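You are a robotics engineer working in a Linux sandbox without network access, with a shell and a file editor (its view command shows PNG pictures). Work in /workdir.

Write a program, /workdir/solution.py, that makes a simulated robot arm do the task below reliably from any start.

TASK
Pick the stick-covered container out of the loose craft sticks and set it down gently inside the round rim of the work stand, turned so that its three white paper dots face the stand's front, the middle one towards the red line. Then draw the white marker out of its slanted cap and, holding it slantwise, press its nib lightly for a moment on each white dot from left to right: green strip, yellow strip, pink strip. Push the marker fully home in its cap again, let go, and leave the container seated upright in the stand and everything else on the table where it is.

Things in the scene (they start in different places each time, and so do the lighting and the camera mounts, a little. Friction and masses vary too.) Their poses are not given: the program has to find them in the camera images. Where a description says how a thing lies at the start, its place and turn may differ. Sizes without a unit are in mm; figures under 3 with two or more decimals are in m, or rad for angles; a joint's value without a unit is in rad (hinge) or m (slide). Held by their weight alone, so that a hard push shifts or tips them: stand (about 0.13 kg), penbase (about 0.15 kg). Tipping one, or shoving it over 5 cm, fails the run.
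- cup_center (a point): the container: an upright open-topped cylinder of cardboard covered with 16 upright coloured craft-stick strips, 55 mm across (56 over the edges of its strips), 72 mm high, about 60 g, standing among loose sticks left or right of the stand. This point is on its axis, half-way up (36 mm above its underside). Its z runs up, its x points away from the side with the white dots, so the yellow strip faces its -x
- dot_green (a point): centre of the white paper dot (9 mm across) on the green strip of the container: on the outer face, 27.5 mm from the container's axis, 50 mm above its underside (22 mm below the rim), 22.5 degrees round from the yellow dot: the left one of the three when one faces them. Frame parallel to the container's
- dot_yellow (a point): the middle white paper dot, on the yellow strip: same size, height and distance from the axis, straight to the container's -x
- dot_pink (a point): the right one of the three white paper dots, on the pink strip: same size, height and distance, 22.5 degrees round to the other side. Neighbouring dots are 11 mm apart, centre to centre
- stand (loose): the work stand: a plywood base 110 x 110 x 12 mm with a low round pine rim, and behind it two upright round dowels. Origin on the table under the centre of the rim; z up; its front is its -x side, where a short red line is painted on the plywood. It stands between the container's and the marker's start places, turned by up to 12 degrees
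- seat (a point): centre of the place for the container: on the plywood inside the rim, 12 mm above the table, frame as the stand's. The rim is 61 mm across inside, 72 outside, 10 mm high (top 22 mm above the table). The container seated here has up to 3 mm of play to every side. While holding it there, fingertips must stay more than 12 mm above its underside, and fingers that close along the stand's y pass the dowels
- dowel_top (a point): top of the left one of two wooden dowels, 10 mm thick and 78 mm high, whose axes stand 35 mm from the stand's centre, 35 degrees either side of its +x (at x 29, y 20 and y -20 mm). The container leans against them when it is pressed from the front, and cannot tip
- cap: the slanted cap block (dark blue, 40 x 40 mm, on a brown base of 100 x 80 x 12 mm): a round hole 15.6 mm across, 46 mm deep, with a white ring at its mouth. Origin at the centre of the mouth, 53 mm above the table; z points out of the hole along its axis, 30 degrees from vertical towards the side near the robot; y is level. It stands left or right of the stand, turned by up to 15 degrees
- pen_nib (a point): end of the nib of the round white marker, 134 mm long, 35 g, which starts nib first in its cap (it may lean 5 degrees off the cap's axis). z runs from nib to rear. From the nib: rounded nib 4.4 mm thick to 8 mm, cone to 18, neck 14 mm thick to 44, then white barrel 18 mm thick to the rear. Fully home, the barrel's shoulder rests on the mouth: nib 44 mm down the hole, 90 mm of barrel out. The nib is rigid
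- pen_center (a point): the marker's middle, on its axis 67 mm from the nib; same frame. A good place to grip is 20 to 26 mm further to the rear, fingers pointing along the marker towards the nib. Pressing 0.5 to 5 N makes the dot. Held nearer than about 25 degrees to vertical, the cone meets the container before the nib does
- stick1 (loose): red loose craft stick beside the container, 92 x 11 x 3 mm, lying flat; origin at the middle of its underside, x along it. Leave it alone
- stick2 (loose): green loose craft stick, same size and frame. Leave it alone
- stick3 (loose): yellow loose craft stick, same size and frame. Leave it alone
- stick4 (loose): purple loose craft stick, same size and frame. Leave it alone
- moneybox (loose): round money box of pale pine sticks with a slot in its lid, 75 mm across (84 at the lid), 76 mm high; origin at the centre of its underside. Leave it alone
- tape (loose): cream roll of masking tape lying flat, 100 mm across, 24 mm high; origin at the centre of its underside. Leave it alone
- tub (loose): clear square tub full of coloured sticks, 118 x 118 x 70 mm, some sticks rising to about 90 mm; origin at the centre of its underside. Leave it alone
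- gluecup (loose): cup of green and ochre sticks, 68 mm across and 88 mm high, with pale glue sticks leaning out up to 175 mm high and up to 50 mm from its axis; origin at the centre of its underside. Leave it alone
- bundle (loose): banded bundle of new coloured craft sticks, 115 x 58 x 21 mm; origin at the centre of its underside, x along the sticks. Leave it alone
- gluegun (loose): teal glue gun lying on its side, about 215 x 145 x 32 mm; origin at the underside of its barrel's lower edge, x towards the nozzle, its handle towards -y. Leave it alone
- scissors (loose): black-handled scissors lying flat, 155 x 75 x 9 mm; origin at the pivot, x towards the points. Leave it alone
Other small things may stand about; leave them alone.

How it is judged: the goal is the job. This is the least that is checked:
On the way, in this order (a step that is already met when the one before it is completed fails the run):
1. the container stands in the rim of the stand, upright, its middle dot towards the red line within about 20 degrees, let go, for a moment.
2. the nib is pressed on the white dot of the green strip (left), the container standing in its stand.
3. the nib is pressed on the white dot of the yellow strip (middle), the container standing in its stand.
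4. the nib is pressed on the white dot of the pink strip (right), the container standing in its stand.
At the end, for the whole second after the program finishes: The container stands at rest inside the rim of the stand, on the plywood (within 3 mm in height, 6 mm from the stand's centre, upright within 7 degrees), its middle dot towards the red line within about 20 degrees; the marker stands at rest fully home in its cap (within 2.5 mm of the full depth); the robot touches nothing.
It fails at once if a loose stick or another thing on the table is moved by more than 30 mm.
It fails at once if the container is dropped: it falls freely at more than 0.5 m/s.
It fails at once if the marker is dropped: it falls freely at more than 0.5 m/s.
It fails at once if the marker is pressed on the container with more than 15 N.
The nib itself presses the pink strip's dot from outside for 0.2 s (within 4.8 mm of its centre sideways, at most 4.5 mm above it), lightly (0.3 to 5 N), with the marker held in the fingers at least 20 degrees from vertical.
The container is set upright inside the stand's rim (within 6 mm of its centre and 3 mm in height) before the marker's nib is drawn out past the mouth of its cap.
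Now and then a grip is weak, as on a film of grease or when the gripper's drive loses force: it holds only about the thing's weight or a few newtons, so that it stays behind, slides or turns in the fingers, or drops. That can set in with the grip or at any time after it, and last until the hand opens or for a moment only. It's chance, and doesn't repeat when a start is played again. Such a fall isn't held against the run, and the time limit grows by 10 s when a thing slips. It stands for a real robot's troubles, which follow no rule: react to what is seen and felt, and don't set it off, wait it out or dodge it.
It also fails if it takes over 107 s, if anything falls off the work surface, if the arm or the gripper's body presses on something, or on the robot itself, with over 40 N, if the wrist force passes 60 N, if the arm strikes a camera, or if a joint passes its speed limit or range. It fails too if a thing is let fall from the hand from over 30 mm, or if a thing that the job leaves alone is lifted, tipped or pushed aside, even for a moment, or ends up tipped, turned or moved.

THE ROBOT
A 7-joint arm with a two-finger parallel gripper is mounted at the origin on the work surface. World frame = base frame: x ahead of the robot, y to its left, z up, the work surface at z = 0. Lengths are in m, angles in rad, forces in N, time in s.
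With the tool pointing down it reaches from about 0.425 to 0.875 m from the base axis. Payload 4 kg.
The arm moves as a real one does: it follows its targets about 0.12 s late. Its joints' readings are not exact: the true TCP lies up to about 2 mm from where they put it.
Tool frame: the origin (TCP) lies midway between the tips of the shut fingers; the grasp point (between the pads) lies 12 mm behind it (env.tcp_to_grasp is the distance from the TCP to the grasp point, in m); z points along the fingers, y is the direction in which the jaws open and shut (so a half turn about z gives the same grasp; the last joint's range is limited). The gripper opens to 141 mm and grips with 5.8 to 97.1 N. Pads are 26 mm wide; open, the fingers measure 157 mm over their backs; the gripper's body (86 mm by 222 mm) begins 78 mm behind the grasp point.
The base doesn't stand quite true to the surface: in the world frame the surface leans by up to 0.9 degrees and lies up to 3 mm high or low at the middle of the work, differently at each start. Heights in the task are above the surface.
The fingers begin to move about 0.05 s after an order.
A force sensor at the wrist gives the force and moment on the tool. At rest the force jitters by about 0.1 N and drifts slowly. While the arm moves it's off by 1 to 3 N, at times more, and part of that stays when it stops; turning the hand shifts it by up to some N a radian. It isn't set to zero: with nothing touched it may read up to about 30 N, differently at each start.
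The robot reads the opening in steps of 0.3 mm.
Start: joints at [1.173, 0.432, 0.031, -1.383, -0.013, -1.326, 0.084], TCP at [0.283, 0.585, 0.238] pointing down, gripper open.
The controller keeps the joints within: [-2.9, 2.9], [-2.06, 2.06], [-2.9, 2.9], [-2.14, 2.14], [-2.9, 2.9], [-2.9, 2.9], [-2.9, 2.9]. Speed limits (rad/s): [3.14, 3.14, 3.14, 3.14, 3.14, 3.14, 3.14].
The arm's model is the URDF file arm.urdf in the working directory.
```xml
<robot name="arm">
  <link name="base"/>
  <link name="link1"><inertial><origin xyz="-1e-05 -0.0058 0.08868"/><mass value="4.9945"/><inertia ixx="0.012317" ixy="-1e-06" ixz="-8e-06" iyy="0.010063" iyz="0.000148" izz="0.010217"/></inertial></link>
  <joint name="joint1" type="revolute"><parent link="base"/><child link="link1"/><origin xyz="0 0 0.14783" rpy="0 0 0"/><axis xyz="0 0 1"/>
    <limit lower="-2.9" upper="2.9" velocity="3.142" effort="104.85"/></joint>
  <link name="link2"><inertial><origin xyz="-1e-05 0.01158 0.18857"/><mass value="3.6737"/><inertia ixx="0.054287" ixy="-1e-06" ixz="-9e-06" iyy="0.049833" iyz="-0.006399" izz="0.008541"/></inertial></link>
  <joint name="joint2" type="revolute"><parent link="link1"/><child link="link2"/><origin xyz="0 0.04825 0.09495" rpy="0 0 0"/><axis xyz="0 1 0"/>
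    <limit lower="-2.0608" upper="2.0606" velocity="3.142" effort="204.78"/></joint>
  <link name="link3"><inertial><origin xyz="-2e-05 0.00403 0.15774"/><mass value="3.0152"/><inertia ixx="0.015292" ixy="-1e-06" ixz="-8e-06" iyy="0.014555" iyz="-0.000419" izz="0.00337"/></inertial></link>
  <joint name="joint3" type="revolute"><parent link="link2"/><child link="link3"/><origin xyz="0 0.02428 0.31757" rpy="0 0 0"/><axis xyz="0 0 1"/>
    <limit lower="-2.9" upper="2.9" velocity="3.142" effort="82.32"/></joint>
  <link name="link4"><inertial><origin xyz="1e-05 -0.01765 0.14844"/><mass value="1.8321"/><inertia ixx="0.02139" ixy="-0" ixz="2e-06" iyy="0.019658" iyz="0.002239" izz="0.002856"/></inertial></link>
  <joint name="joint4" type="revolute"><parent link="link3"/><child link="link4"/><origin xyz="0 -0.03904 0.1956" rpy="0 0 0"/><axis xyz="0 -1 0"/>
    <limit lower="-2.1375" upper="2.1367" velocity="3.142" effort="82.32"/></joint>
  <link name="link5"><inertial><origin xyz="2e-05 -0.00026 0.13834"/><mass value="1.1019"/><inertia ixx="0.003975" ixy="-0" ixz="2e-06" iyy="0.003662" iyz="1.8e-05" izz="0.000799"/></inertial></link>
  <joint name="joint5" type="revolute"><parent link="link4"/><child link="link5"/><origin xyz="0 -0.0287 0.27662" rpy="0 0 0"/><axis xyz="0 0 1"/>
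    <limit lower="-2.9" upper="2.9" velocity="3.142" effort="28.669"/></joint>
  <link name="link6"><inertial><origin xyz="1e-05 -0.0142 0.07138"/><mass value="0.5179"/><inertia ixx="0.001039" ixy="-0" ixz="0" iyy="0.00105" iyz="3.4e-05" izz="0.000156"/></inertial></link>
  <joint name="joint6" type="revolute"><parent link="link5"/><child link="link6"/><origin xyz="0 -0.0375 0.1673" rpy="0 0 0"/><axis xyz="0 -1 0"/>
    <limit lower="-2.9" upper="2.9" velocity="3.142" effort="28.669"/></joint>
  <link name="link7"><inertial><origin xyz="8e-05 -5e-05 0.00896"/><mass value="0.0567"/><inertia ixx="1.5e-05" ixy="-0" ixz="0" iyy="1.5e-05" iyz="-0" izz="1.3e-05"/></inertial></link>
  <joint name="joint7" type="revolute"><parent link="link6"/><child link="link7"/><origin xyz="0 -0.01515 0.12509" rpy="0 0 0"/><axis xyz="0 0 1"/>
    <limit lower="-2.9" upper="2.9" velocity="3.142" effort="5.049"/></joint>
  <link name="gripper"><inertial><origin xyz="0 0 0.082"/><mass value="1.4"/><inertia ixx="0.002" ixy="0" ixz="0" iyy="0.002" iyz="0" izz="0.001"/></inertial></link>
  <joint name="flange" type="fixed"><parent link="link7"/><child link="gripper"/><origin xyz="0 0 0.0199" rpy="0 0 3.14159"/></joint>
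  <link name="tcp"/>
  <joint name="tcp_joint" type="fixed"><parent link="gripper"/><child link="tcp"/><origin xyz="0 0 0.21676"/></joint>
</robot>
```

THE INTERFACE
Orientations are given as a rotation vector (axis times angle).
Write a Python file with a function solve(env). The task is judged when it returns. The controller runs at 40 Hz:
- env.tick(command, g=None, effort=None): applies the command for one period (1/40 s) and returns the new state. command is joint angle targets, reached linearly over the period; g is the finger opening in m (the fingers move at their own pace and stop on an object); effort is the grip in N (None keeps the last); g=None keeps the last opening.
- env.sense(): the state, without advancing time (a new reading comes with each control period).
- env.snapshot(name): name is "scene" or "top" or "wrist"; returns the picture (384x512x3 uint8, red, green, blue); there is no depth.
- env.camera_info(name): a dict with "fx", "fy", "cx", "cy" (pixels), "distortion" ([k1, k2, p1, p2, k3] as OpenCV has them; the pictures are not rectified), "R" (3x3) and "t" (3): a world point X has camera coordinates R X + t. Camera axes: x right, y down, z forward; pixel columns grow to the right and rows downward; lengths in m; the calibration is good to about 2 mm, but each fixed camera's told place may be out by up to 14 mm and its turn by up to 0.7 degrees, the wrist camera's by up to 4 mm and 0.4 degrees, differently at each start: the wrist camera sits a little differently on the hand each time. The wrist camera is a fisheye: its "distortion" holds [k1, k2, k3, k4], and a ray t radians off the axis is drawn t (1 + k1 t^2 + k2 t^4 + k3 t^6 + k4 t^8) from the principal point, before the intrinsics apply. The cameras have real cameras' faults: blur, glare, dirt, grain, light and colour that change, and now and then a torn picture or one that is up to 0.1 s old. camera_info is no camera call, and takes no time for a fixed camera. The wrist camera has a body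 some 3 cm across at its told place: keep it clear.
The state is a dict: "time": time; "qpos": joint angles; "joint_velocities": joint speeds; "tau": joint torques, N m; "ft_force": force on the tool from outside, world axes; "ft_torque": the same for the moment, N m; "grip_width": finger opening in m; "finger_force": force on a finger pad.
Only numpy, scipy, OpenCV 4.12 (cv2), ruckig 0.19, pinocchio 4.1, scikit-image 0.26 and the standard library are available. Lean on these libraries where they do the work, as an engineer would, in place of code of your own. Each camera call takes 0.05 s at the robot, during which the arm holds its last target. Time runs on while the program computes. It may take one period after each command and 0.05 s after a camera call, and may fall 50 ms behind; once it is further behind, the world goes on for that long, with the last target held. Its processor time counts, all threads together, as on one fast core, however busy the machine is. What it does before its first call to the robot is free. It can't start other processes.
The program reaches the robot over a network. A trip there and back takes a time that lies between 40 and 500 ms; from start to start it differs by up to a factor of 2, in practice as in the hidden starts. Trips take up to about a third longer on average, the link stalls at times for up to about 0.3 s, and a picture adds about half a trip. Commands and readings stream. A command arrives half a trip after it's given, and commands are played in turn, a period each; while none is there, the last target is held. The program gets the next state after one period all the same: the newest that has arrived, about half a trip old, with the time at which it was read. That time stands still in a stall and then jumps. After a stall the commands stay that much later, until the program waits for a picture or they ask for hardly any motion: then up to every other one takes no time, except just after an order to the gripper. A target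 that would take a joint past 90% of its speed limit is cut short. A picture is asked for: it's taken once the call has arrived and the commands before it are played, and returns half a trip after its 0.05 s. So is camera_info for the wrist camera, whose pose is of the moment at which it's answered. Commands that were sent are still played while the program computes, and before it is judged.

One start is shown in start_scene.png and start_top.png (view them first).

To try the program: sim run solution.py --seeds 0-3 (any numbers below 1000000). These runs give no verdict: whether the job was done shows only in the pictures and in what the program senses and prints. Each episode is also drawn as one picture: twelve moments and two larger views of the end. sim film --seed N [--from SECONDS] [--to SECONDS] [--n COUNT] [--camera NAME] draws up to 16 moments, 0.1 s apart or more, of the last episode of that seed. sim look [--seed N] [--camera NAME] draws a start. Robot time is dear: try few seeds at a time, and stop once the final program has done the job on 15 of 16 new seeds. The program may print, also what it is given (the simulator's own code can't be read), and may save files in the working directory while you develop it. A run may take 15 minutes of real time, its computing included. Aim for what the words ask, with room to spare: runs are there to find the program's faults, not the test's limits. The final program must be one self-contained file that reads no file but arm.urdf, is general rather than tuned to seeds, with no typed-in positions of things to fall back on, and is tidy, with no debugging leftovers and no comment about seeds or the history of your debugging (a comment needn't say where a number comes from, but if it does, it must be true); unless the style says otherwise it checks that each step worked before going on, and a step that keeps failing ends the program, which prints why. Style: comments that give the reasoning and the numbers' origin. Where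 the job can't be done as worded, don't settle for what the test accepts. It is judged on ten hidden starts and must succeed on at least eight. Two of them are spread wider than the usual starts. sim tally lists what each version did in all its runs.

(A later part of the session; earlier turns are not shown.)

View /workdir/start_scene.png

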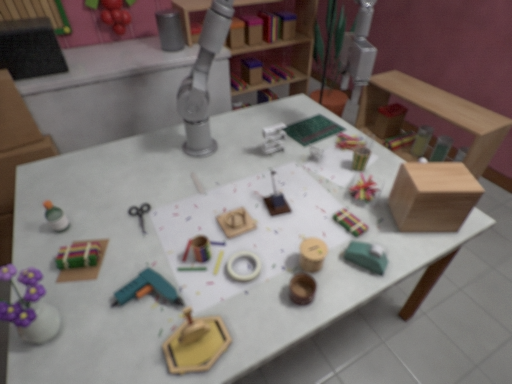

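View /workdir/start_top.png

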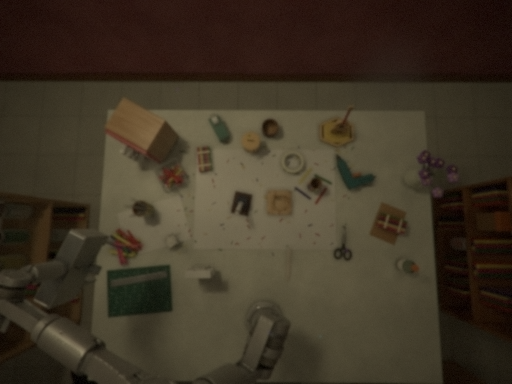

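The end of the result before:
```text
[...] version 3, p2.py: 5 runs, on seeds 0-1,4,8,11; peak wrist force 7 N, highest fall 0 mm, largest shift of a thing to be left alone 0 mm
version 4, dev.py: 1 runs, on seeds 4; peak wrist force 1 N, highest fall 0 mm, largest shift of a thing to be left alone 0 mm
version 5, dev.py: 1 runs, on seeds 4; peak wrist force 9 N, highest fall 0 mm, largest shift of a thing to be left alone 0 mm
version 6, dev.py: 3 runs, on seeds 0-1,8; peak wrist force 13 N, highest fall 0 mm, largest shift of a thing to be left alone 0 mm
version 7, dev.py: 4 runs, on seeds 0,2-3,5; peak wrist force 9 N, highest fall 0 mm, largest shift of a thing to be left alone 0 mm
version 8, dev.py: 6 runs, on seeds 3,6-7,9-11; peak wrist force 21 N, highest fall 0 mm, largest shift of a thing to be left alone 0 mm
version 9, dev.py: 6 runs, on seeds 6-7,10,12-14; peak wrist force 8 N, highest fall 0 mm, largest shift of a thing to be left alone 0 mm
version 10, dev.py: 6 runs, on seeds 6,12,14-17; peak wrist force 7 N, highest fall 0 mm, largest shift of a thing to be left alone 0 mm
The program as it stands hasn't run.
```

```bash
cd /workdir && cat rl.py show.py; python3 -c "
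import pickle
L=pickle.load(open('data/r20867523.pk','rb'));print(L['out']);print([(round(s[2]['time'],1)) for s in L['snaps']])"
```

```text
from solution import *
import pickle,sys
np.set_printoptions(precision=1,suppress=True,linewidth=200)
def rl(f):
    L=pickle.load(open(f,'rb')); W=Vision(L['infos']['wrist'],L['s0']['qpos']); W.x=L['cal'].copy()
    V=[View(im,s['qpos'],s['grip_width']) for n,im,s in L['snaps'] if n=='wrist']
    for v,s in zip(V,[s for n,im,s in L['snaps'] if n=='wrist']): v.t=s['time']
    return L,W,V
def overlay(W,ts,v,size=100,k=5,c=None):
    uv=np.vstack([W.predict(t,v,t.T)[1] for t in ts]); c=np.round(uv.mean(0)) if c is None else np.array(c,float)
    im=cv2.resize(cv2.getRectSubPix(v.picture[...,::-1].copy(),(size+1,size+1),tuple(c)),None,fx=k,fy=k,interpolation=cv2.INTER_CUBIC)
    for p in (uv-c+size/2+.5)*k-.5: cv2.circle(im,tuple(np.round(p*8).astype(int)),8,(255,200,0) ,-1,cv2.LINE_AA,3)
    return im
import sys,pickle,cv2,numpy as np
L=pickle.load(open(sys.argv[1],'rb')); t0=float(sys.argv[2]) if len(sys.argv)>2 else 0; t1=float(sys.argv[3]) if len(sys.argv)>3 else 999
S=[s for s in L['snaps'] if s[0]=='wrist' and t0<=s[2]['time']<=t1]
I=[]
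for n,im,s in S:
    i=cv2.resize(im[110:260,195:345,::-1],None,fx=3,fy=3,interpolation=cv2.INTER_CUBIC); cv2.putText(i,'%.1f'%s['time'],(5,20),0,.7,(0,0,255),2); I.append(i)
while len(I)%4: I.append(0*I[0])
cv2.imwrite('m.png',np.vstack([np.hstack(I[k:k+4]) for k in range(0,len(I),4)]))
 13.9 s  cap 0.61 views 4
 13.9 s  stand 0.53 views 4
 13.9 s  cup 0.69 views 3
 13.9 s  strips -16.7 0.93 0.27
 13.9 s  found cap at [ 0.647 -0.189] turned -13 deg, stand at [ 0.497 -0.005] turned 8 deg, cup at [0.542 0.183] turned -16 deg
 13.9 s  cal [-3.000e+00 -1.200e+00 -3.000e-01  1.000e-01  6.100e+00  1.700e+00
  1.000e-01  0.000e+00  7.400e+00 -1.134e+02 -2.050e+01] q [0.64, 0.57, 0.69]
 19.1 s  held [ 0.6  0.5 -1.7  2.8] q 0.61 0.60
 20.1 s  held [ 0.7  0.1 -1.3 -2.1] q 0.60 0.60
 22.1 s  held [-0.2 -0.1 -0.7  7.5] q 0.60 0.63
 24.1 s  held [-0.2 -0.1 -0.5 -1.9] q 0.58 0.59
 24.1 s  stand moved [ 0.5 -0.4  0.9 -0.1] q 0.50
 27.9 s  touch True gap -0.3
 33.2 s  seated q 0.65
 33.2 s  strips 8.1 0.92 0.30
 33.2 s  container [-1.1  0.9 -0. ] mm from the seat, turned -0 deg, leaning 0 deg
 36.6 s  cap [ 0.6468 -0.1899 -0.2197  0.0015] q 0.64 pen [-35.6  -3.6  -0. ] q 0.52 [-32.8   0.3  -0.8] q 0.54
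 41.3 s  hole 36 ring 208 224
 44.3 s  pen held [ 0.1 -0.1 -1.1 -0.3] [-0.  -0.  -1.1 -5.6] q [0.74 0.74] moves [0.9 1.1]
 44.3 s  stand [ 0.1 -1.6 -9.5 -0.2] q 0.53 tops [-1.3  1. ] -0.3 fit 0.92
 49.4 s  press 0.35 at [ 8.2 -0.  -2.3] of 6.3
 50.2 s  press 0.32 at [ 9.   0.  -2.6] of 6.3
 51.5 s  pen held [-0.5  0.2  1.8  2.2] [-0.   0.2  1.3 86.4] q [0.45 0.67] moves [1.8 5.6]
 52.0 s  pen held [-0.5  0.1  1.8  2. ] [-0.   0.2  1.3 86.1] q [0.44 0.67] moves [1.8 5.6]
 52.0 s  the marker slipped in the fingers at the green dot
 54.8 s  pen held [-0.1  0.  -0.1  0.5] [-0.  -0.  -0.2  6.9] q [0.74 0.73] moves [0.  0.3]
 60.1 s  home True short 1.9 [-1.2  0.3  2.3] 0.16
 63.1 s  cap [ 0.6463 -0.1898 -0.2229  0.0014] q 0.69 pen [-61.1  -1.9   0. ] q 0.64 [-25.  -10.4   4.5] q 0.66
 67.7 s  hole 35 ring 179 215
 70.6 s  pen held [ 0.5  0.3 -2.3 -3. ] [ -0.    0.3  -2.3 -32. ] q [0.64 0.63] moves [2.2 3.4]
 70.6 s  stand [-0.2 -0.2  0.8 -0.1] q 0.53 tops [-1.   1.3] -0.4 fit 0.93
 73.5 s  press 0.61 at [ 2.4 -0.1 -0.1] of 6.0
 74.7 s  pen held [ 0.1  0.2  0.1 -1.4] [ -0.    0.1   0.6 -59.3] q [0.55 0.6 ] moves [0.1 2.6]
 74.7 s  pressed the green dot with 0.61 N
 74.7 s  stand [-0.   1.5  4.8 -0.1] q 0.51 tops [-0.4  1.2] -0.3 fit 0.92
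 77.8 s  press 0.62 at [ 3.3 -0.2 -0.1] of 3.0
 78.9 s  pen held [ 0.2  0.1  0.1 -1.9] [ -0.    0.4   0.7 -76.8] q [0.52 0.52] moves [0.1 3.3]
 78.9 s  pressed the yellow dot with 0.62 N
 78.9 s  stand [ 0.3  0.  -1.9 -0.1] q 0.53 tops [-0.2  1.2] -0.2 fit 0.92
 82.3 s  press 0.67 at [ 3.6 -0.1 -0.2] of 3.0
 83.6 s  pen held [ 0.2  0.1  0.2 -2.5] [ -0.    0.1   0.3 -27.1] q [0.64 0.67] moves [0.2 1.1]
 83.6 s  pressed the pink dot with 0.67 N
 86.7 s  pen held [ 0.3 -0.   0.1 -2.9] [ -0.    0.1   0.3 -24.4] q [0.72 0.74] moves [0.3 1.1]
 91.4 s  home True short 3.8 [-1.  -0.   3.4] -0.26
 94.8 s  cap [ 0.6457 -0.1894 -0.2235  0.0012] q 0.68 pen [-32.2  -8.5   0. ] q 0.66 [-25.  -13.1   1. ] q 0.66
 94.8 s  the marker is home
 94.8 s  done

[0.4, 4.6, 7.0, 9.5, 11.7, 13.9, 16.7, 19.1, 20.1, 22.1, 24.1, 30.3, 33.2, 36.6, 41.3, 44.3, 51.5, 52.0, 54.8, 63.1, 67.7, 70.6, 74.7, 78.9, 83.6, 86.7, 94.8]
```

```bash
cd /workdir && cat > t1.py <<'E'
from rl import *
import glob,os,re
ims=[]
for f in sorted(glob.glob('data/r*.pk'),key=os.path.getmtime)[-20:]:
    L=pickle.load(open(f,'rb'))
    if len(L['ticks'])<1000 or len(L['cal'])!=11: continue
    L,W,V=rl(f)
    rows=[l for l in L['out'].splitlines() if re.search(r's  cap \[',l)][1:]
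    for l in rows:
        t=float(l.split()[0]); v=min(V,key=lambda v:abs(v.t-t)); cx=np.array(l.split('[')[1].split(']')[0].split(),float)
        capT=W.on_table(cx)
        place=lambda x: capT @ MOUTH @ frame((-0.0006, 0, 0), 0, x[0], x[1]) @ frame((x[2] - PEN_NECK) * UP)
        R=np.vstack([circle(PEN_RADIUS,z,36) for z in PEN_LINE])
        def ol2(eye): return np.vstack([capped_pen_outline(eye),R[facing(R,eye)>0.3]])
        s=f[5:]+' %5.1f'%t
        for ol in (capped_pen_outline,ol2):
            home,out=(Thing(ol,place,[-0.025,0,0],sp,[v]) for sp in ([0.03,0.02,0.0001],[0.005 if ol is capped_pen_outline else 0.03,0.02,0.005]))
            W.scan(out,1,np.arange(-.06,.07,.015),2,np.arange(-.002,.03,.001))
            for p in (home,out): W.refine([p],reaches=(3,2,1.5))
            s+=f" | {home.x*1e3} {W.quality(home):.2f} {out.x*1e3} {W.quality(out):.2f}"
        print(s)
        if len(ims)<8 and f>'data/r2082': 
            c=np.round(W.predict(home,v,home.T)[1].mean(0)); ims.append(cv2.resize(cv2.getRectSubPix(v.picture[...,::-1].copy(),(90,90),tuple(c)),None,fx=5,fy=5,interpolation=cv2.INTER_CUBIC))
while len(ims)%4: ims.append(0*ims[0])
cv2.imwrite('m.png',np.vstack([np.hstack(ims[k:k+4]) for k in range(0,len(ims),4)]))
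E
python3 t1.py
```

View /workdir/m.png

```text
r19371918.pk  80.0 | [-45.9   3.6   0. ] 0.56 [-25.1   1.6   1.6] 0.55 | [-47.2   3.3   0. ] 0.36 [-33.1   1.7   1.1] 0.35
r19462194.pk  73.7 | [-39.3   8.1   0. ] 0.71 [-25.    8.8   1.3] 0.71 | [-43.1   9.1   0. ] 0.52 [-21.6   7.3   1.5] 0.58
r19462194.pk 109.6 | [-72.8 -16.1   0. ] 0.66 [-25.  -26.4   4. ] 0.70 | [-73.  -15.8   0. ] 0.45 [-32.2 -25.    3.4] 0.61
r19756820.pk  71.3 | [-16.   -9.7  -0. ] 0.60 [-24.9 -10.9  -0.8] 0.61 | [-16.   -9.2  -0. ] 0.38 [ -4.9 -12.4   0.7] 0.40
r19769771.pk  83.0 | [-33.8  -7.8   0. ] 0.71 [-24.9 -10.7   0.8] 0.70 | [-36.4  -7.9  -0. ] 0.54 [-19.  -11.    1.2] 0.60
r19781123.pk  87.2 | [-43.4  -3.2   0. ] 0.69 [-24.9  -8.3   1.5] 0.67 | [-47.9  -1.7  -0. ] 0.49 [-24.4  -4.5   1.6] 0.57
r19822847.pk  80.3 | [-62.3   2.7   0. ] 0.56 [-25.3  -1.9   3.1] 0.55 | [-60.9   3.    0. ] 0.31 [-18.5  -4.4   3.6] 0.40
r19822847.pk 107.6 | [-30.4  -2.3   0. ] 0.58 [-25.1  -5.5   0.4] 0.58 | [-31.6  -1.7  -0. ] 0.35 [-11.3  -6.1   1.4] 0.38
r19906153.pk  80.6 | [-25.1   9.9   0. ] 0.63 [-25.1  13.4  -0.1] 0.62 | [-24.2  12.    0. ] 0.37 [-6.2 11.4  1.3] 0.41
r19909223.pk  75.2 | [-36.3   1.4   0. ] 0.61 [-25.2  -0.    0.8] 0.61 | [-38.6   0.1  -0. ] 0.38 [-24.2  -1.3   1. ] 0.41
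r20212451.pk  81.0 | [17.8 -0.6 -0. ] 0.65 [-24.8   3.4  -3.6] 0.67 | [16.8 -1.  -0. ] 0.59 [-13.1   2.1  -2.8] 0.53
r20213908.pk  79.9 | [ 4.9 -6.2 -0. ] 0.61 [-25.   -5.1  -2.7] 0.63 | [ 8.1 -7.2 -0. ] 0.43 [-1.4 -6.9 -1. ] 0.40
r20219329.pk  87.9 | [-21.   12.2  -0. ] 0.56 [-25.1  15.4  -0.4] 0.55 | [-18.2  13.1   0. ] 0.35 [-12.2  12.4   0.6] 0.36
r20239481.pk  90.1 | [-23.8  -0.1   0. ] 0.64 [-25.    0.2  -0.1] 0.64 | [-25.6  -0.   -0. ] 0.39 [-3.1 -4.3  1.5] 0.43
r20393744.pk  79.9 | [-2.7  3.3 -0. ] 0.66 [-25.    5.7  -2. ] 0.67 | [ 0.6  3.7 -0. ] 0.57 [-1.5  3.8 -0.4] 0.56
r20821402.pk  71.4 | [-26.2  -5.8  -0. ] 0.65 [-25.1  -6.2   0.1] 0.65 | [-23.4  -6.8   0. ] 0.48 [-11.2  -7.8   1.1] 0.52
r20825794.pk  76.4 | [-26.1 -12.8  -0. ] 0.58 [-25.1 -15.5  -0. ] 0.58 | [-26.7 -11.5  -0. ] 0.35 [-17.1 -15.1   0.6] 0.37
r20860914.pk  81.8 | [-1.  -2.9 -0. ] 0.62 [-25.   -1.5  -2. ] 0.63 | [ 3.4 -3.2  0. ] 0.39 [ 4.1 -3.4  0.1] 0.39
r20867523.pk  63.1 | [-80.1  -1.7   0. ] 0.67 [-25.  -10.3   4.5] 0.66 | [-82.1  -1.9   0. ] 0.41 [-28.8  -8.6   4.2] 0.59
r20867523.pk  94.8 | [-37.1  -8.8   0. ] 0.66 [-25. -13.   1.] 0.66 | [-39.7  -8.8  -0. ] 0.49 [-15.2 -13.7   1.7] 0.58
r20980939.pk  70.6 | [-26.8  -5.5   0. ] 0.61 [-24.9  -8.7   0.2] 0.63 | [-28.6  -4.6  -0. ] 0.39 [ -6.4 -10.6   1.5] 0.46
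r20983574.pk  74.9 | [-25.2 -10.7  -0. ] 0.65 [-25.1 -10.6  -0. ] 0.65 | [-26.6 -11.9  -0. ] 0.40 [ -6.2 -12.3   1.4] 0.46
```

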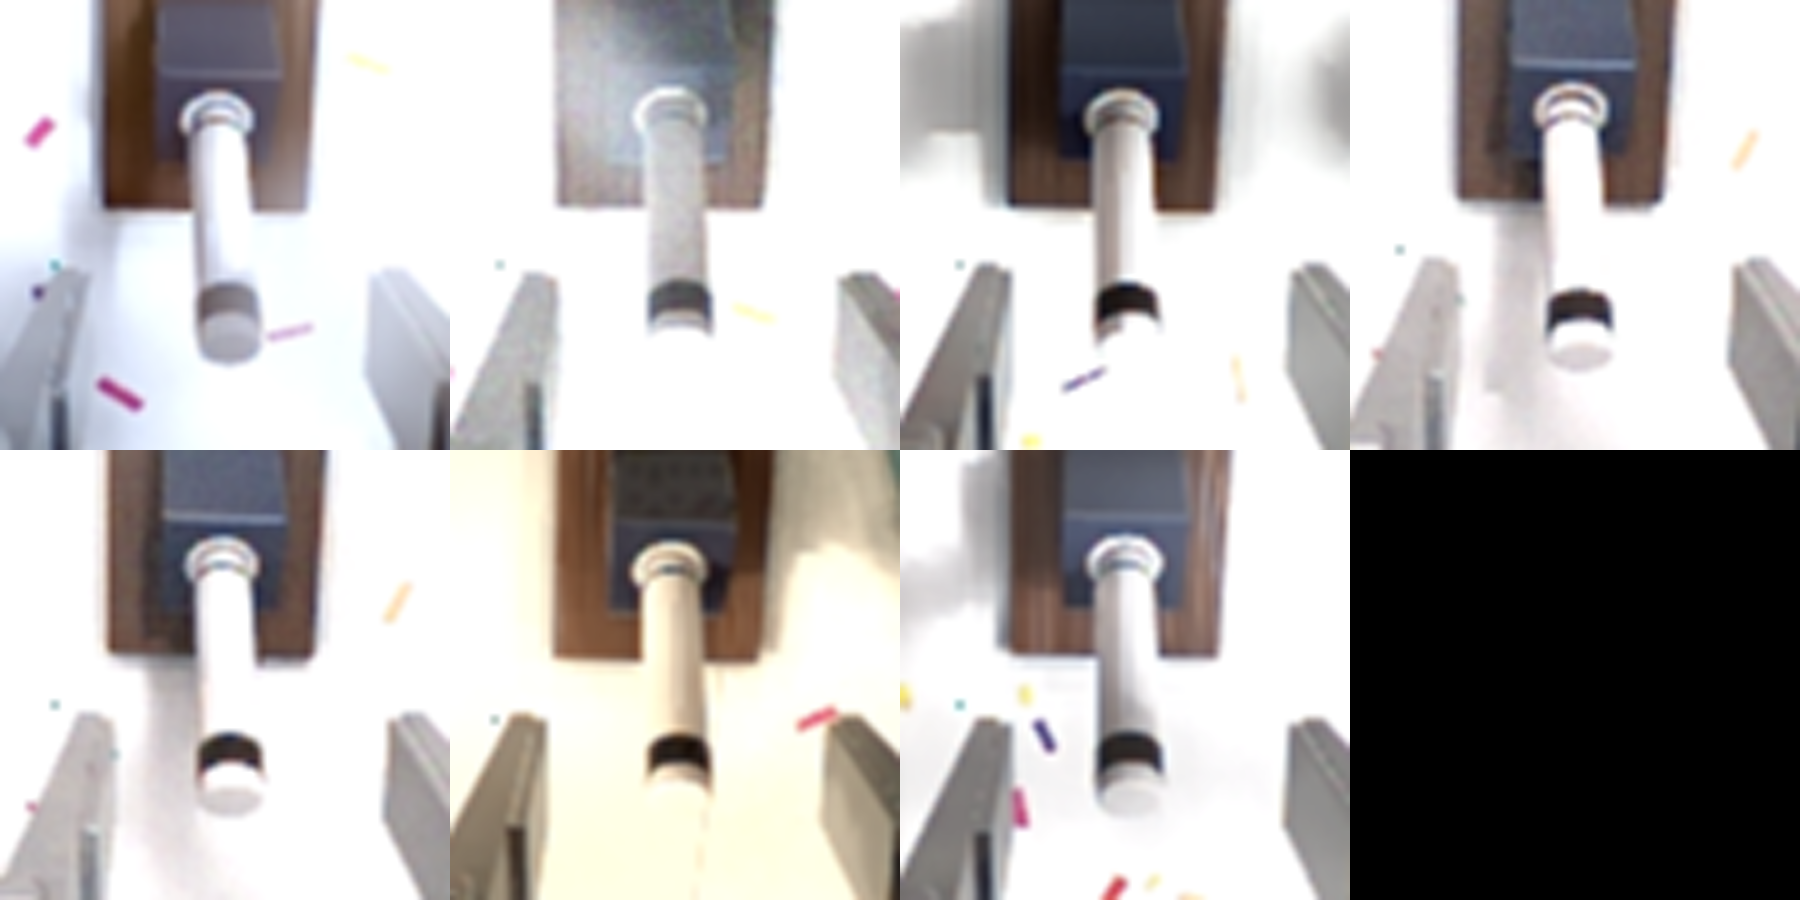

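```bash
cd /workdir && cat > t1.py <<'E'
from rl import *
import glob,os,re
ims=[]
R=np.vstack([circle(PEN_RADIUS,z,36) for z in PEN_LINE])
def ol2(eye): return np.vstack([capped_pen_outline(eye),R[facing(R,eye)>0.3]])
for f in sorted(glob.glob('data/r*.pk'),key=os.path.getmtime)[-20:]:
    L=pickle.load(open(f,'rb'))
    if len(L['ticks'])<1000 or len(L['cal'])!=11: continue
    L,W,V=rl(f)
    rows=[l for l in L['out'].splitlines() if re.search(r's  cap \[',l)]
    s=f[5:]
    for l in rows:
        t=float(l.split()[0]); v=min(V,key=lambda v:abs(v.t-t)); cx=np.array(l.split('[')[1].split(']')[0].split(),float)
        capT=W.on_table(cx)
        place=lambda x: capT @ MOUTH @ frame((-0.0006, 0, 0), 0, x[0], x[1]) @ frame((x[2] - PEN_NECK) * UP)
        out=Thing(ol2,place,[-0.025,0,0],[0.03,0.02,0.005],[v])
        W.scan(out,1,np.arange(-.06,.07,.015),2,np.arange(-.002,.03,.001))
        W.refine([out],reaches=(3,2,1.5))
        s+=f" | {t:.0f} {out.x*1e3} {W.quality(out):.2f}"
        if f[5:14] in('r19462194','r19822847','r20867523','r20212451'):
            c=np.round(W.project(apply(inv(v.hand@W.mount())@capT@MOUTH,[0,0,0.005]))); im=cv2.resize(cv2.getRectSubPix(v.picture[...,::-1].copy(),(36,36),tuple(c)),None,fx=10,fy=10,interpolation=cv2.INTER_CUBIC)
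            cv2.putText(im,f[6:11]+' %.0f %.1f'%(t,out.x[2]*1e3),(5,20),0,.7,(0,0,255),2); ims.append(im)
    print(s); print('      ',[l.strip() for l in L['out'].splitlines() if ' home ' in l or 'stuck' in l])
while len(ims)%4: ims.append(0*ims[0])
cv2.imwrite('m.png',np.vstack([np.hstack(ims[k:k+4]) for k in range(0,len(ims),4)]))
E
python3 t1.py
```

View /workdir/m.png

```text
r19371918.pk | 42 [-16.3   6.4  -2.2] 0.36 | 80 [-33.1   1.7   1.1] 0.35
       ['77.0 s  home True short -0.7', '80.0 s  the marker is home (seen 1.7 mm from full depth)']
r19462194.pk | 54 [-16.2   1.1   1.2] 0.58 | 74 [-21.6   7.3   1.5] 0.58 | 110 [-32.2 -25.    3.4] 0.61
       ['70.2 s  home True short -0.7', '106.6 s  home True short 0.8']
r19756820.pk | 36 [-10.3  -4.6   1.1] 0.40 | 71 [ -4.9 -12.4   0.7] 0.40
       ['68.5 s  home True short -1.1']
r19769771.pk | 43 [-13.    1.5   0.9] 0.61 | 83 [-19.  -11.    1.2] 0.60
       ['79.7 s  home True short -0.3']
r19781123.pk | 38 [-20.9   4.1  -2.1] 0.50 | 87 [-24.4  -4.5   1.6] 0.57
       ['72.2 s  home True short 24.8', '72.2 s  the marker stuck 25 mm short of home', '77.3 s  home True short 25.1', '77.3 s  the marker stuck 25 mm short of home', '84.2 s  home True short 0.6']
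r19822847.pk | 40 [-26.4   5.9  -0.4] 0.36 | 80 [-18.5  -4.4   3.6] 0.40 | 108 [-11.3  -6.1   1.4] 0.38
       ['77.1 s  home True short 2.5', '103.9 s  home True short 2.1']
r19906153.pk | 38 [-4.3 -0.4  2.4] 0.40 | 81 [-6.2 11.4  1.3] 0.41
       ['77.4 s  home True short -1.4']
r19909223.pk | 35 [-34.2 -11.6   0.6] 0.42 | 75 [-24.2  -1.3   1. ] 0.41
       ['72.1 s  home True short -0.8']
r20212451.pk | 38 [-10.4   5.   -2. ] 0.56 | 81 [-13.1   2.1  -2.8] 0.53
       ['78.0 s  home True short -1.2 [-1.  -0.3  3.5]']
r20213908.pk | 38 [ 0.1 -6.4 -0.1] 0.38 | 80 [-1.4 -6.9 -1. ] 0.40
       ['71.7 s  home True short 25.1 [-1.  -0.3  2.4]', '71.7 s  the marker stuck 25 mm short of home', '76.9 s  home True short -1.6 [-1.   0.4  2.7]']
r20219329.pk | 40 [-12.4   3.4   0.7] 0.36 | 88 [-12.2  12.4   0.6] 0.36
       ['76.6 s  home True short 26.1 [-1.1 -0.1  3. ]', '76.6 s  the marker stuck 26 mm short of home', '79.1 s  home True short 25.5 [-0.9  0.1  3.4]', '79.1 s  the marker stuck 26 mm short of home', '84.5 s  home True short -2.3 [-0.9 -0.3  2.7]']
r20239481.pk | 48 [-2.1 -0.8  2.6] 0.41 | 90 [-3.1 -4.3  1.5] 0.43
       ['87.0 s  home True short -1.3 [-0.9  0.4  2.8]']
r20393744.pk | 36 [-1.7 -4.6  0.7] 0.54 | 80 [-1.5  3.8 -0.4] 0.56
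       ['76.9 s  home True short -1.2 [-0.7 -0.2  3.2]']
r20394992.pk | 37 [-15.1   5.6   0.5] 0.54
       ['71.7 s  home True short 25.8 [-1.1  0.5  3.7]', '71.7 s  the marker stuck 26 mm short of home', '74.1 s  home True short 25.5 [-1.3  0.4  2.8]', '74.1 s  the marker stuck 26 mm short of home', '76.6 s  home True short 24.4 [-1.   0.3  2.8]', '76.6 s  the marker stuck 24 mm short of home', '79.2 s  home True short 23.8 [-1.5  0.3  3.8]', '79.2 s  the marker stuck 24 mm short of home', '82.1 s  home True short 23.0 [-1.4  0.7  3.8]', '82.1 s  the marker stuck 23 mm short of home']
r20821402.pk | 37 [-10.1 -13.9   1.6] 0.51 | 71 [-11.2  -7.8   1.1] 0.52
       ['68.2 s  home True short -0.8 [-0.9 -0.1  2.9] 0.06']
r20825794.pk | 40 [-19.1   7.3   0. ] 0.35 | 76 [-17.1 -15.1   0.6] 0.37
       ['72.9 s  home True short -0.4 [-0.8  0.2  3.1] 0.32']
r20860914.pk | 49 [-0.2 -8.2 -0.1] 0.44 | 82 [ 4.1 -3.4  0.1] 0.39
       ['78.9 s  home True short -0.6 [-1.3 -0.5  2.9] -0.34']
r20867523.pk | 37 [-15.8   2.4   0.7] 0.55 | 63 [-28.8  -8.6   4.2] 0.59 | 95 [-15.2 -13.7   1.7] 0.58
       ['60.1 s  home True short 1.9 [-1.2  0.3  2.3] 0.16', '91.4 s  home True short 3.8 [-1.  -0.   3.4] -0.26']
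r20980939.pk | 36 [-6.9 -0.7  2.3] 0.48 | 71 [ -6.4 -10.6   1.5] 0.46
       ['67.6 s  home True short -0.1 [-1.2 -0.1  2.8] 0.26']
r20983574.pk | 38 [-14.3   0.5   0.9] 0.43 | 75 [ -6.2 -12.3   1.4] 0.46
       ['71.8 s  home True short -0.7 [-0.9  0.1  2.9] -0.04']
```

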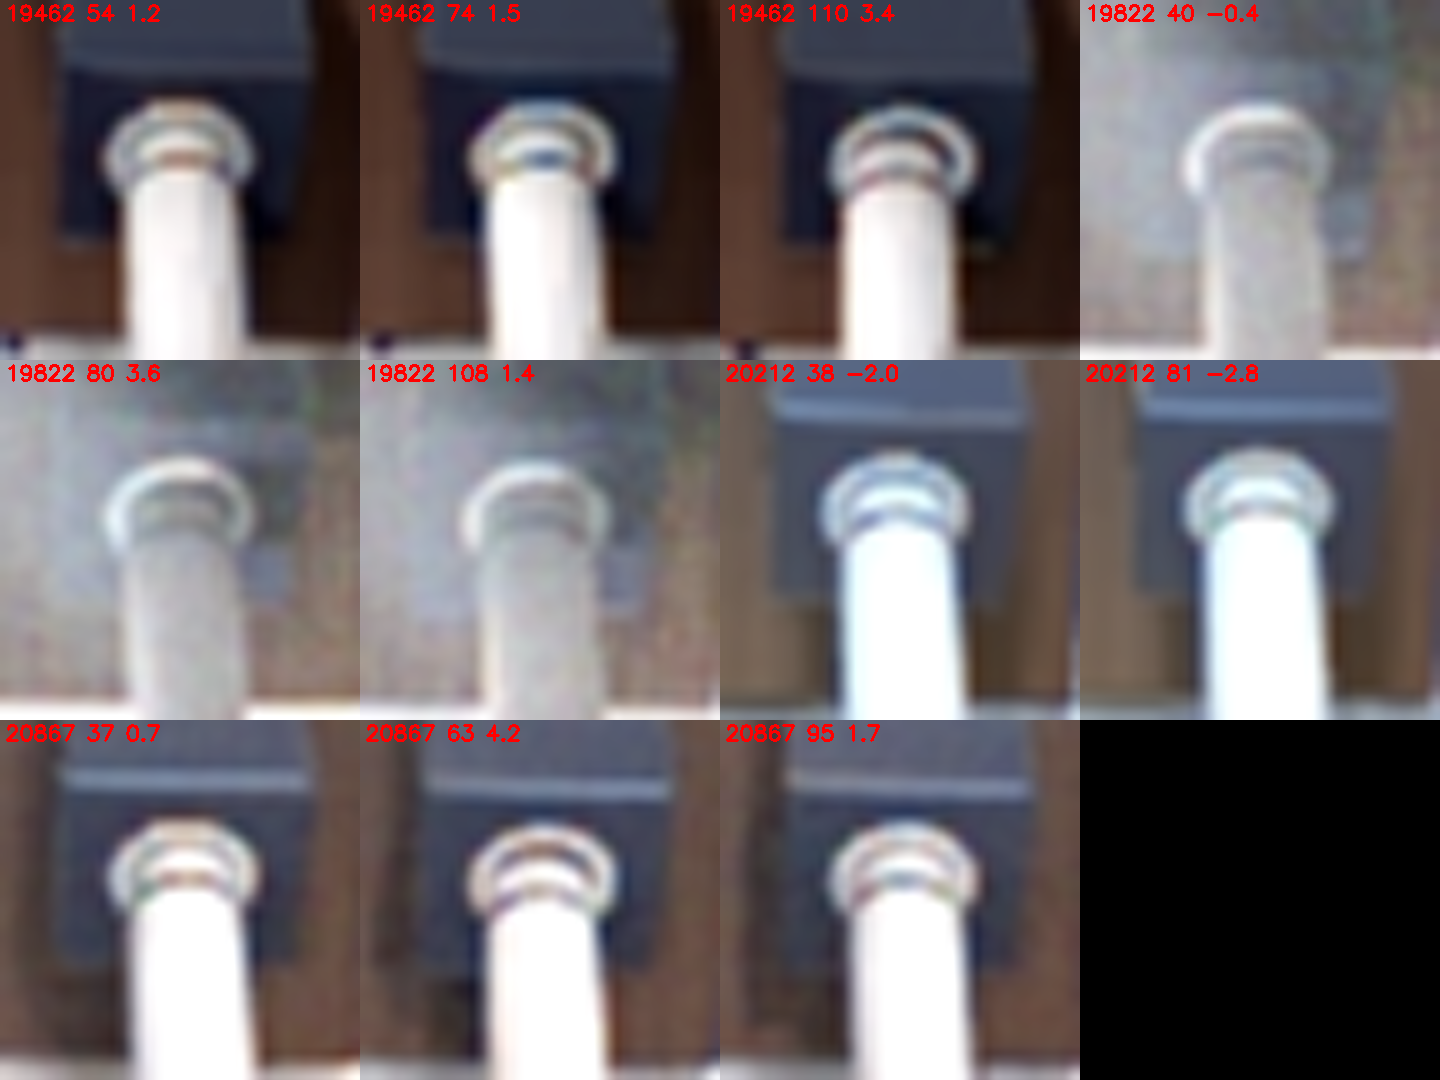

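```bash
cd /workdir && cat > t1.py <<'E'
from rl import *
import glob,os,re
R=np.vstack([circle(PEN_RADIUS,z,36,c) for z,c in zip(PEN_LINE,(1,-1))])
def ol2(eye): return np.vstack([capped_pen_outline(eye),R[facing(R,eye)>0.3]])
for f in sorted(glob.glob('data/r*.pk'),key=os.path.getmtime)[-20:]:
    L=pickle.load(open(f,'rb'))
    if len(L['ticks'])<1000 or len(L['cal'])!=11: continue
    L,W,V=rl(f)
    rows=[l for l in L['out'].splitlines() if re.search(r's  cap \[',l)]
    A=[]
    for l in rows:
        t=float(l.split()[0]); v=min(V,key=lambda v:abs(v.t-t)); cx=np.array(l.split('[')[1].split(']')[0].split(),float)
        capT=W.on_table(cx)
        place=lambda x: capT @ MOUTH @ frame((-0.0006, 0, 0), 0, x[0], x[1]) @ frame((x[2] - PEN_NECK) * UP)
        r=[]
        for ol,sp in ((capped_pen_outline,.005),(ol2,.02)):
            out=Thing(ol,place,[-0.025,0,0],[sp,0.02,0.005],[v])
            W.scan(out,1,np.arange(-.06,.07,.015),2,np.arange(-.002,.03,.001))
            W.refine([out],reaches=(3,2,1.5)); r.append(out.x[2]*1e3)
        # profile: line against the white ring
        C=inv(v.hand@W.mount())@capT@MOUTH
        zs=np.arange(-0.012,0.022,0.00025)
        P=np.array([[(0.009*np.cos(a)-.0006,0.009*np.sin(a),z) for a in np.radians([-24,-12,0,12,24])] for z in zs])
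        pr=sample(v.image,W.project(apply(C,P))).mean((1,2))
        lg=ndimage.gaussian_filter1d(pr,4,order=2)
        m=(zs>-0.009)&(zs<0.0005); zr=zs[m][lg[m].argmin()]
        m=(zs>zr+0.0105)&(zs<zr+0.022); zl=zs[m][lg[m].argmax()]
        r+=[zr*1e3,(zl-zr)*1e3]
        A.append(r)
    A=np.array(A); print(f[5:14],*[f"| {A[:,k]}" for k in range(4)])
E
python3 t1.py
```

```text
r19371918 | [-2.8  1.6] | [-2.4  1.4] | [-4.7 -2. ] | [13.8 14.3]
r19462194 | [0.5 1.3 4. ] | [-0.1  0.2  2.3] | [-2.2 -2.5 -1.7] | [12.5 12.8 14.5]
r19756820 | [-0.1 -0.8] | [-0.1 -0.8] | [-2.  -2.7] | [12.5 12.3]
r19769771 | [0.1 0.8] | [-0.5 -0.1] | [-2.5 -3. ] | [12.5 12.8]
r19781123 | [-2.4  1.5] | [-2.3  0.3] | [-4.  -4.2] | [12.3 14.5]
r19822847 | [-0.3  3.1  0.4] | [-0.7  2.8  0.2] | [-1.2 -2.  -2.5] | [10.8 14.8 12.5]
r19906153 | [ 0.9 -0.1] | [ 0.9 -0.3] | [-0.7 -2.7] | [12.3 12.5]
r19909223 | [1.1 0.8] | [0.8 0.4] | [-1.2 -1. ] | [12.3 10.8]
r20212451 | [-2.9 -3.6] | [-2.9 -3.1] | [-5.5 -4.5] | [13.3 12.3]
r20213908 | [-1.9 -2.7] | [-1.5 -2.4] | [-2.2 -2.5] | [11.8 10.5]
r20219329 | [-0.3 -0.4] | [-0.5 -0.5] | [-1.5 -2.2] | [10.8 11. ]
r20239481 | [ 1.  -0.1] | [ 1.1 -0.1] | [-0.5 -2.5] | [12.3 12.5]
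r20393744 | [-1. -2.] | [-0.9 -2.1] | [-2.2 -2.7] | [12.3 10.8]
r20394992 | [-0.3] | [-1.1] | [-3.5] | [12.5]
r20821402 | [0.5 0.1] | [-0.  -0.4] | [-2.7 -3. ] | [12.8 12.5]
r20825794 | [-0.4 -0. ] | [-0.8 -0.2] | [-1.5 -2.5] | [10.5 12.3]
r20860914 | [-1.8 -2. ] | [-1.4 -1.5] | [-2.5 -2.5] | [12. 12.]
r20867523 | [0.  4.5 1. ] | [-0.8  3.   0.2] | [-3.2 -0.7 -2.2] | [12.5 13.3 12.5]
r20980939 | [1.  0.2] | [ 0.7 -0.1] | [-1.5 -2. ] | [12.3 12.3]
r20983574 | [ 0.1 -0. ] | [-0.3 -0.2] | [-2.5 -2.2] | [12.3 12.3]
```

```bash
cd /workdir && cat > t1.py <<'E'
from rl import *
import glob,os,re
R=np.vstack([circle(PEN_RADIUS,z,36,c) for z,c in zip(PEN_LINE,(1,-1))])
def ol2(eye): return np.vstack([capped_pen_outline(eye),R[facing(R,eye)>0.3]])
for f in sorted(glob.glob('data/r*.pk'),key=os.path.getmtime)[-20:]:
    L=pickle.load(open(f,'rb'))
    if len(L['ticks'])<1000 or len(L['cal'])!=11: continue
    L,W,V=rl(f)
    rows=[l for l in L['out'].splitlines() if re.search(r's  cap \[',l)]
    A=[]
    for l in rows:
        t=float(l.split()[0]); v=min(V,key=lambda v:abs(v.t-t)); cx=np.array(l.split('[')[1].split(']')[0].split(),float)
        r=[]
        for sz in (0.0005,0.0001):
          cap=Thing(cap_outline,W.on_table,cx,[.003,.003,.03,sz],[v]); W.refine([cap],reaches=(3,2,1.5),wobble=0)
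          capT=cap.T
          place=lambda x: capT @ MOUTH @ frame((-0.0006, 0, 0), 0, x[0], x[1]) @ frame((x[2] - PEN_NECK) * UP)
          out=Thing(ol2,place,[-0.025,0,0],[.02,0.02,0.005],[v])
          W.scan(out,1,np.arange(-.06,.07,.015),2,np.arange(-.002,.03,.001))
          W.refine([out],reaches=(3,2,1.5),wobble=0); r.append(out.x[2]*1e3)
        r+=[out.x[0]*1e3,W.quality(out)*100]
        A.append(r)
    A=np.array(A); print(f[5:14],*[f"| {A[:,k]}" for k in range(4)], A[1:,0]-A[0,0])
E
python3 t1.py
```

```text
r19371918 | [-2.2  1.7] | [-2.2  1.7] | [-18.9 -27.6] | [36.9 34.1] [3.9]
r19462194 | [-0.6 -0.1  2.1] | [-0.6 -0.2  2. ] | [-35.6 -41.2 -48.5] | [52.7 51.9 57.4] [0.4 2.6]
r19756820 | [-0.6 -0.9] | [-0.6 -0.9] | [-28.7 -26.4] | [36.9 37.5] [-0.3]
r19769771 | [-0.4 -0.4] | [-0.4 -0.4] | [-32.7 -38.2] | [57.1 51.8] [0.]
r19781123 | [-2.3  0. ] | [-2.5 -0.1] | [-24.9 -43.9] | [49.6 49.5] [2.4]
r19822847 | [-0.4  2.8  0.2] | [-0.4  2.8  0.2] | [-29.8 -30.7 -28.5] | [35.9 38.7 34.9] [3.2 0.6]
r19906153 | [ 0.5 -0.2] | [ 0.5 -0.2] | [-26.8 -29.8] | [36.1 36.1] [-0.7]
r19909223 | [0.3 0.3] | [0.3 0.4] | [-31.5 -33.3] | [41.6 39.3] [0.1]
r20212451 | [-2.3 -2.8] | [-2.4 -2.9] | [-23.5 -17.6] | [52.2 51.4] [-0.5]
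r20213908 | [-1.3 -2. ] | [-1.4 -2.1] | [-20.6 -20.6] | [32.9 37.6] [-0.7]
r20219329 | [-0.4 -0.3] | [-0.4 -0.3] | [-28.4 -27.3] | [33.  33.3] [0.1]
r20239481 | [ 0.3 -0.3] | [ 0.3 -0.3] | [-26.1 -28. ] | [37.  37.8] [-0.6]
r20393744 | [-1.3 -2.1] | [-1.3 -2.1] | [-26.1 -27.5] | [50.3 49.7] [-0.8]
r20394992 | [-0.4] | [-0.4] | [-36.5] | [49.3] []
r20821402 | [-0.3 -0.6] | [-0.2 -0.5] | [-34.5 -32.9] | [43.8 45.5] [-0.3]
r20825794 | [-0.7 -0.3] | [-0.7 -0.3] | [-30.8 -28.5] | [32.3 35.2] [0.4]
r20860914 | [-1.1 -1.5] | [-1.2 -1.6] | [-20.8 -20.1] | [37.1 34.3] [-0.4]
r20867523 | [-0.3  2.7  0. ] | [-0.4  2.7  0. ] | [-38.  -48.2 -36.6] | [51.6 54.2 49.9] [3.  0.3]
r20980939 | [ 0.2 -0.2] | [ 0.2 -0.2] | [-31.  -29.7] | [40.7 39.6] [-0.4]
r20983574 | [-0.1 -0.2] | [-0.1 -0.2] | [-30.9 -28.9] | [40.7 39. ] [-0.1]
```

```bash
cd /workdir && cat plot.py; cat > t2.py <<'E'
from rl import *
import glob,os,re
import matplotlib; matplotlib.use('Agg'); import matplotlib.pyplot as plt
cases=[]
for n in ('r19462194','r19822847','r20867523','r20980939','r20983574','r20821402','r19371918','r20212451'):
    L=pickle.load(open('data/'+n+'.pk','rb'))
    for l in L['out'].splitlines():
        if ' home True' in l: cases.append((n,L,float(l.split()[0]),l.split('short')[1][:5]))
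fig,ax=plt.subplots(3,4,figsize=(20,12)); ax=ax.ravel()
for a,(n,L,t,sh) in zip(ax,cases):
    S=[s for q,g,s in L['ticks'] if t-3.5<s['time']<t+1.5]
    R=(frame(yaw=L['cap'][2])@MOUTH)[:3,:3]
    P=np.array([fk(s['qpos'])[:3,3] for s in S])@R*1e3; F=np.array([s['ft_force'] for s in S])@R; M=np.array([s['ft_torque'] for s in S])@R; T=np.array([s['time'] for s in S])
    a.plot(T,F-F[-5:].mean(0)); a.plot(T,(P[:,2]-P[:,2].min()),'k'); a.plot(T,[s['grip_width']*100 for s in S],'m');a.set_ylim(-3,8);a.grid();a.set_title(n+' %.0f short'%t+sh)
plt.tight_layout();plt.savefig('m2.png',dpi=80)
E
python3 t2.py
```

View /workdir/m2.png

```text
import sys,pickle,cv2,numpy as np
from solution import fk
L=pickle.load(open(sys.argv[1],'rb')); rows=[]
for a in sys.argv[2:]:
    t0,t1=map(float,a.split(','))
    K=[k for k in L['ticks'] if t0<=k[2]['time']<=t1]; t=np.array([k[2]['time'] for k in K])
    F=np.array([k[2]['ft_force'] for k in K]); P=np.array([fk(k[2]['qpos'])[:3,3] for k in K])*1e3; C=np.array([fk(k[0])[:3,3] for k in K])*1e3
    def pl(Ys,title):
        im=np.full((280,660,3),255,np.uint8); lo=min(Y.min() for Y in Ys);hi=max(Y.max() for Y in Ys)+1e-6
        X=lambda t:(t-t0)/(t1-t0)*610+45; Yf=lambda y:270-(y-lo)/(hi-lo)*255
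        st=min(s for s in (.1,.2,.5,1,2,5,10,20,50,100) if (hi-lo)/s<12)
        for y in np.arange(np.ceil(lo/st)*st,hi,st): cv2.line(im,(45,int(Yf(y))),(899,int(Yf(y))),(220,)*3); cv2.putText(im,'%.1f'%y,(0,int(Yf(y))+4),0,.4,0)
        for x in np.arange(np.ceil(t0),t1): cv2.line(im,(int(X(x)),0),(int(X(x)),280),(220,)*3); cv2.putText(im,'%d'%x,(int(X(x)),278),0,.4,0)
        for j,Y in enumerate(Ys):
            for c in range(3): cv2.polylines(im,[np.c_[X(t),Yf(Y[:,c])].astype(np.int32)],False,tuple(int(v) for v in np.maximum([(0,0,255),(0,160,0),(255,0,0)][c],170*j)),1,cv2.LINE_AA)
        cv2.putText(im,title,(50,12),0,.5,0); return im
    Q=np.array([k[2]['ft_torque'] for k in K])/.27; rows.append(np.hstack([pl([F-F[:8].mean(0)],'F'),pl([Q-Q[:8].mean(0)],'torque/.27'),pl([P-P[0],C-P[0]],'mm')]))
cv2.imwrite('m2.png',np.vstack(rows))
Traceback (most recent call last):
  File "/workdir/t2.py", line 3, in <module>
    import matplotlib; matplotlib.use('Agg'); import matplotlib.pyplot as plt
    ^^^^^^^^^^^^^^^^^
ModuleNotFoundError: No module named 'matplotlib'
```

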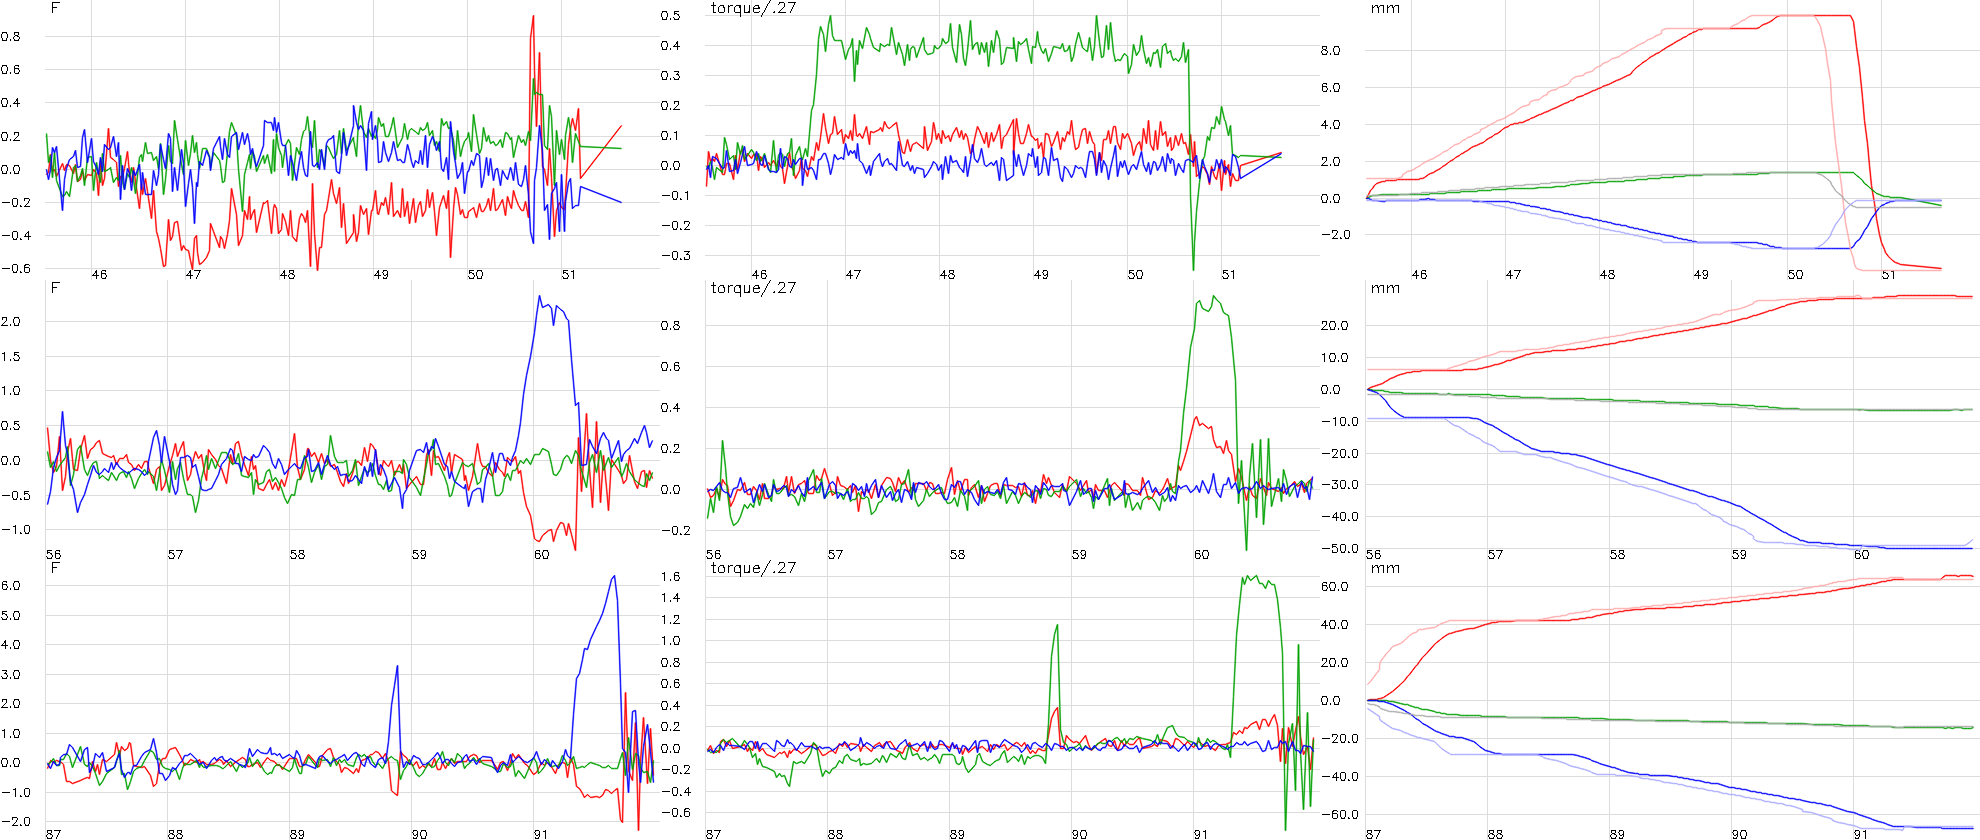

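```bash
cd /workdir && cat > t2.py <<'E'
import pickle,numpy as np
np.set_printoptions(precision=1,suppress=True,linewidth=250)
for n in ('r20983574','r20239481','r19822847'):
    T=pickle.load(open('data/'+n+'.pk','rb'))['ticks']
    g=np.array([1 if g is None else g for q,g,s in T]); 
    for a in np.where(np.diff((g==0).astype(int))==1)[0]:
        b=a+1
        while np.array_equal(T[b+1][0],T[a+1][0]): b+=1
        b=min(b,a+90)
        print(n,round(T[a][2]['time'],1),b-a); print('  ',np.array([s['finger_force'] for q,g,s in T[a+14:b+8]])); print('  ',np.array([s['grip_width']*1e3 for q,g,s in T[a+14:b+8]]))
E
python3 t2.py
```

```text
r20983574 19.9 25
   [ 0.   0.   0.   0.   0.   0.  18.8 20.  20.  20.  20.  20.  20.  20.  20.  20.  20.  20.  20. ]
   [80.2 77.1 74.  66.  62.7 58.  54.7 54.7 54.7 54.7 54.7 54.7 54.7 54.7 54.7 54.7 54.7 54.7 54.7]
r20983574 40.9 30
   [ 0.   0.   0.   0.   0.   0.   0.   0.   0.   0.1 40.2 40.  40.  40.  40.  40.  40.  40.  40.  40.  40.  40.  40.  40. ]
   [51.3 48.  47.  43.3 40.  35.3 31.7 27.1 23.5 20.1 17.3 17.3 17.3 17.3 17.3 17.3 17.3 17.3 17.3 17.3 17.3 17.3 17.3 17.3]
r20239481 18.3 26
   [ 0.   0.   0.   0.   0.   0.   0.  20.  20.  20.  20.  20.  20.   2.6  2.6  2.6  2.6  2.6  2.6  2.6]
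   [76.1 74.  70.7 67.3 61.4 58.  56.8 54.7 54.7 54.7 54.7 54.7 54.7 55.  55.  55.  55.  55.  55.  55. ]
r20239481 29.3 25
   [ 0.  0.  0.  0.  0.  0. 20. 20. 20. 20. 20. 20. 20. 20. 20. 20. 20. 20. 20.]
   [74.  70.7 67.3 62.7 59.1 55.7 54.7 54.7 54.7 54.7 54.7 54.7 54.7 54.7 54.7 54.7 54.7 54.7 54.7]
r20239481 49.6 31
   [ 0.   0.   0.   0.   0.   0.   0.   0.   0.   0.   0.1 40.1 40.  40.  40.  40.  40.  40.  40.  40.  40.  40.  40.  40.  40. ]
   [52.4 49.  45.7 42.3 39.  36.6 33.  29.4 24.8 21.2 18.8 17.3 17.3 17.3 17.3 17.3 17.3 17.3 17.3 17.3 17.3 17.3 17.3 17.3 17.3]
r19822847 20.4 26
   [ 0.   0.   0.   0.   0.   0.   0.  18.6 20.  20.  20.  20.  20.  20.  20.  20.  20.  20.  20.  20. ]
   [80.2 77.1 74.  72.  68.4 65.  58.  54.7 54.7 54.7 54.7 54.7 54.7 54.7 54.7 54.7 54.7 54.7 54.7 54.7]
r19822847 42.5 32
   [ 0.   0.   0.   0.   0.   0.   0.   0.   0.   0.   0.   0.2 40.  40.  40.  40.  40.  40.  40.  40.   9.4  3.9  2.5  1.8  1.7  1.6]
   [57.8 55.2 50.1 47.  43.3 40.  36.6 34.1 30.7 27.1 22.4 18.8 17.3 17.3 17.3 17.3 17.3 17.3 17.3 17.3 17.8 17.8 18.1 18.1 18.1 18.1]
r19822847 82.5 31
   [ 0.   0.   0.   0.   0.   0.   0.   0.   0.   0.   5.3 40.  40.  40.  40.  40.  40.  40.  40.  40.  40.  40.  40.  40.  40. ]
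   [52.4 50.1 47.  43.3 39.  35.3 31.7 28.4 24.8 21.2 17.8 17.3 17.3 17.3 17.3 17.3 17.3 17.3 17.3 17.3 17.3 17.3 17.3 17.3 17.3]
```

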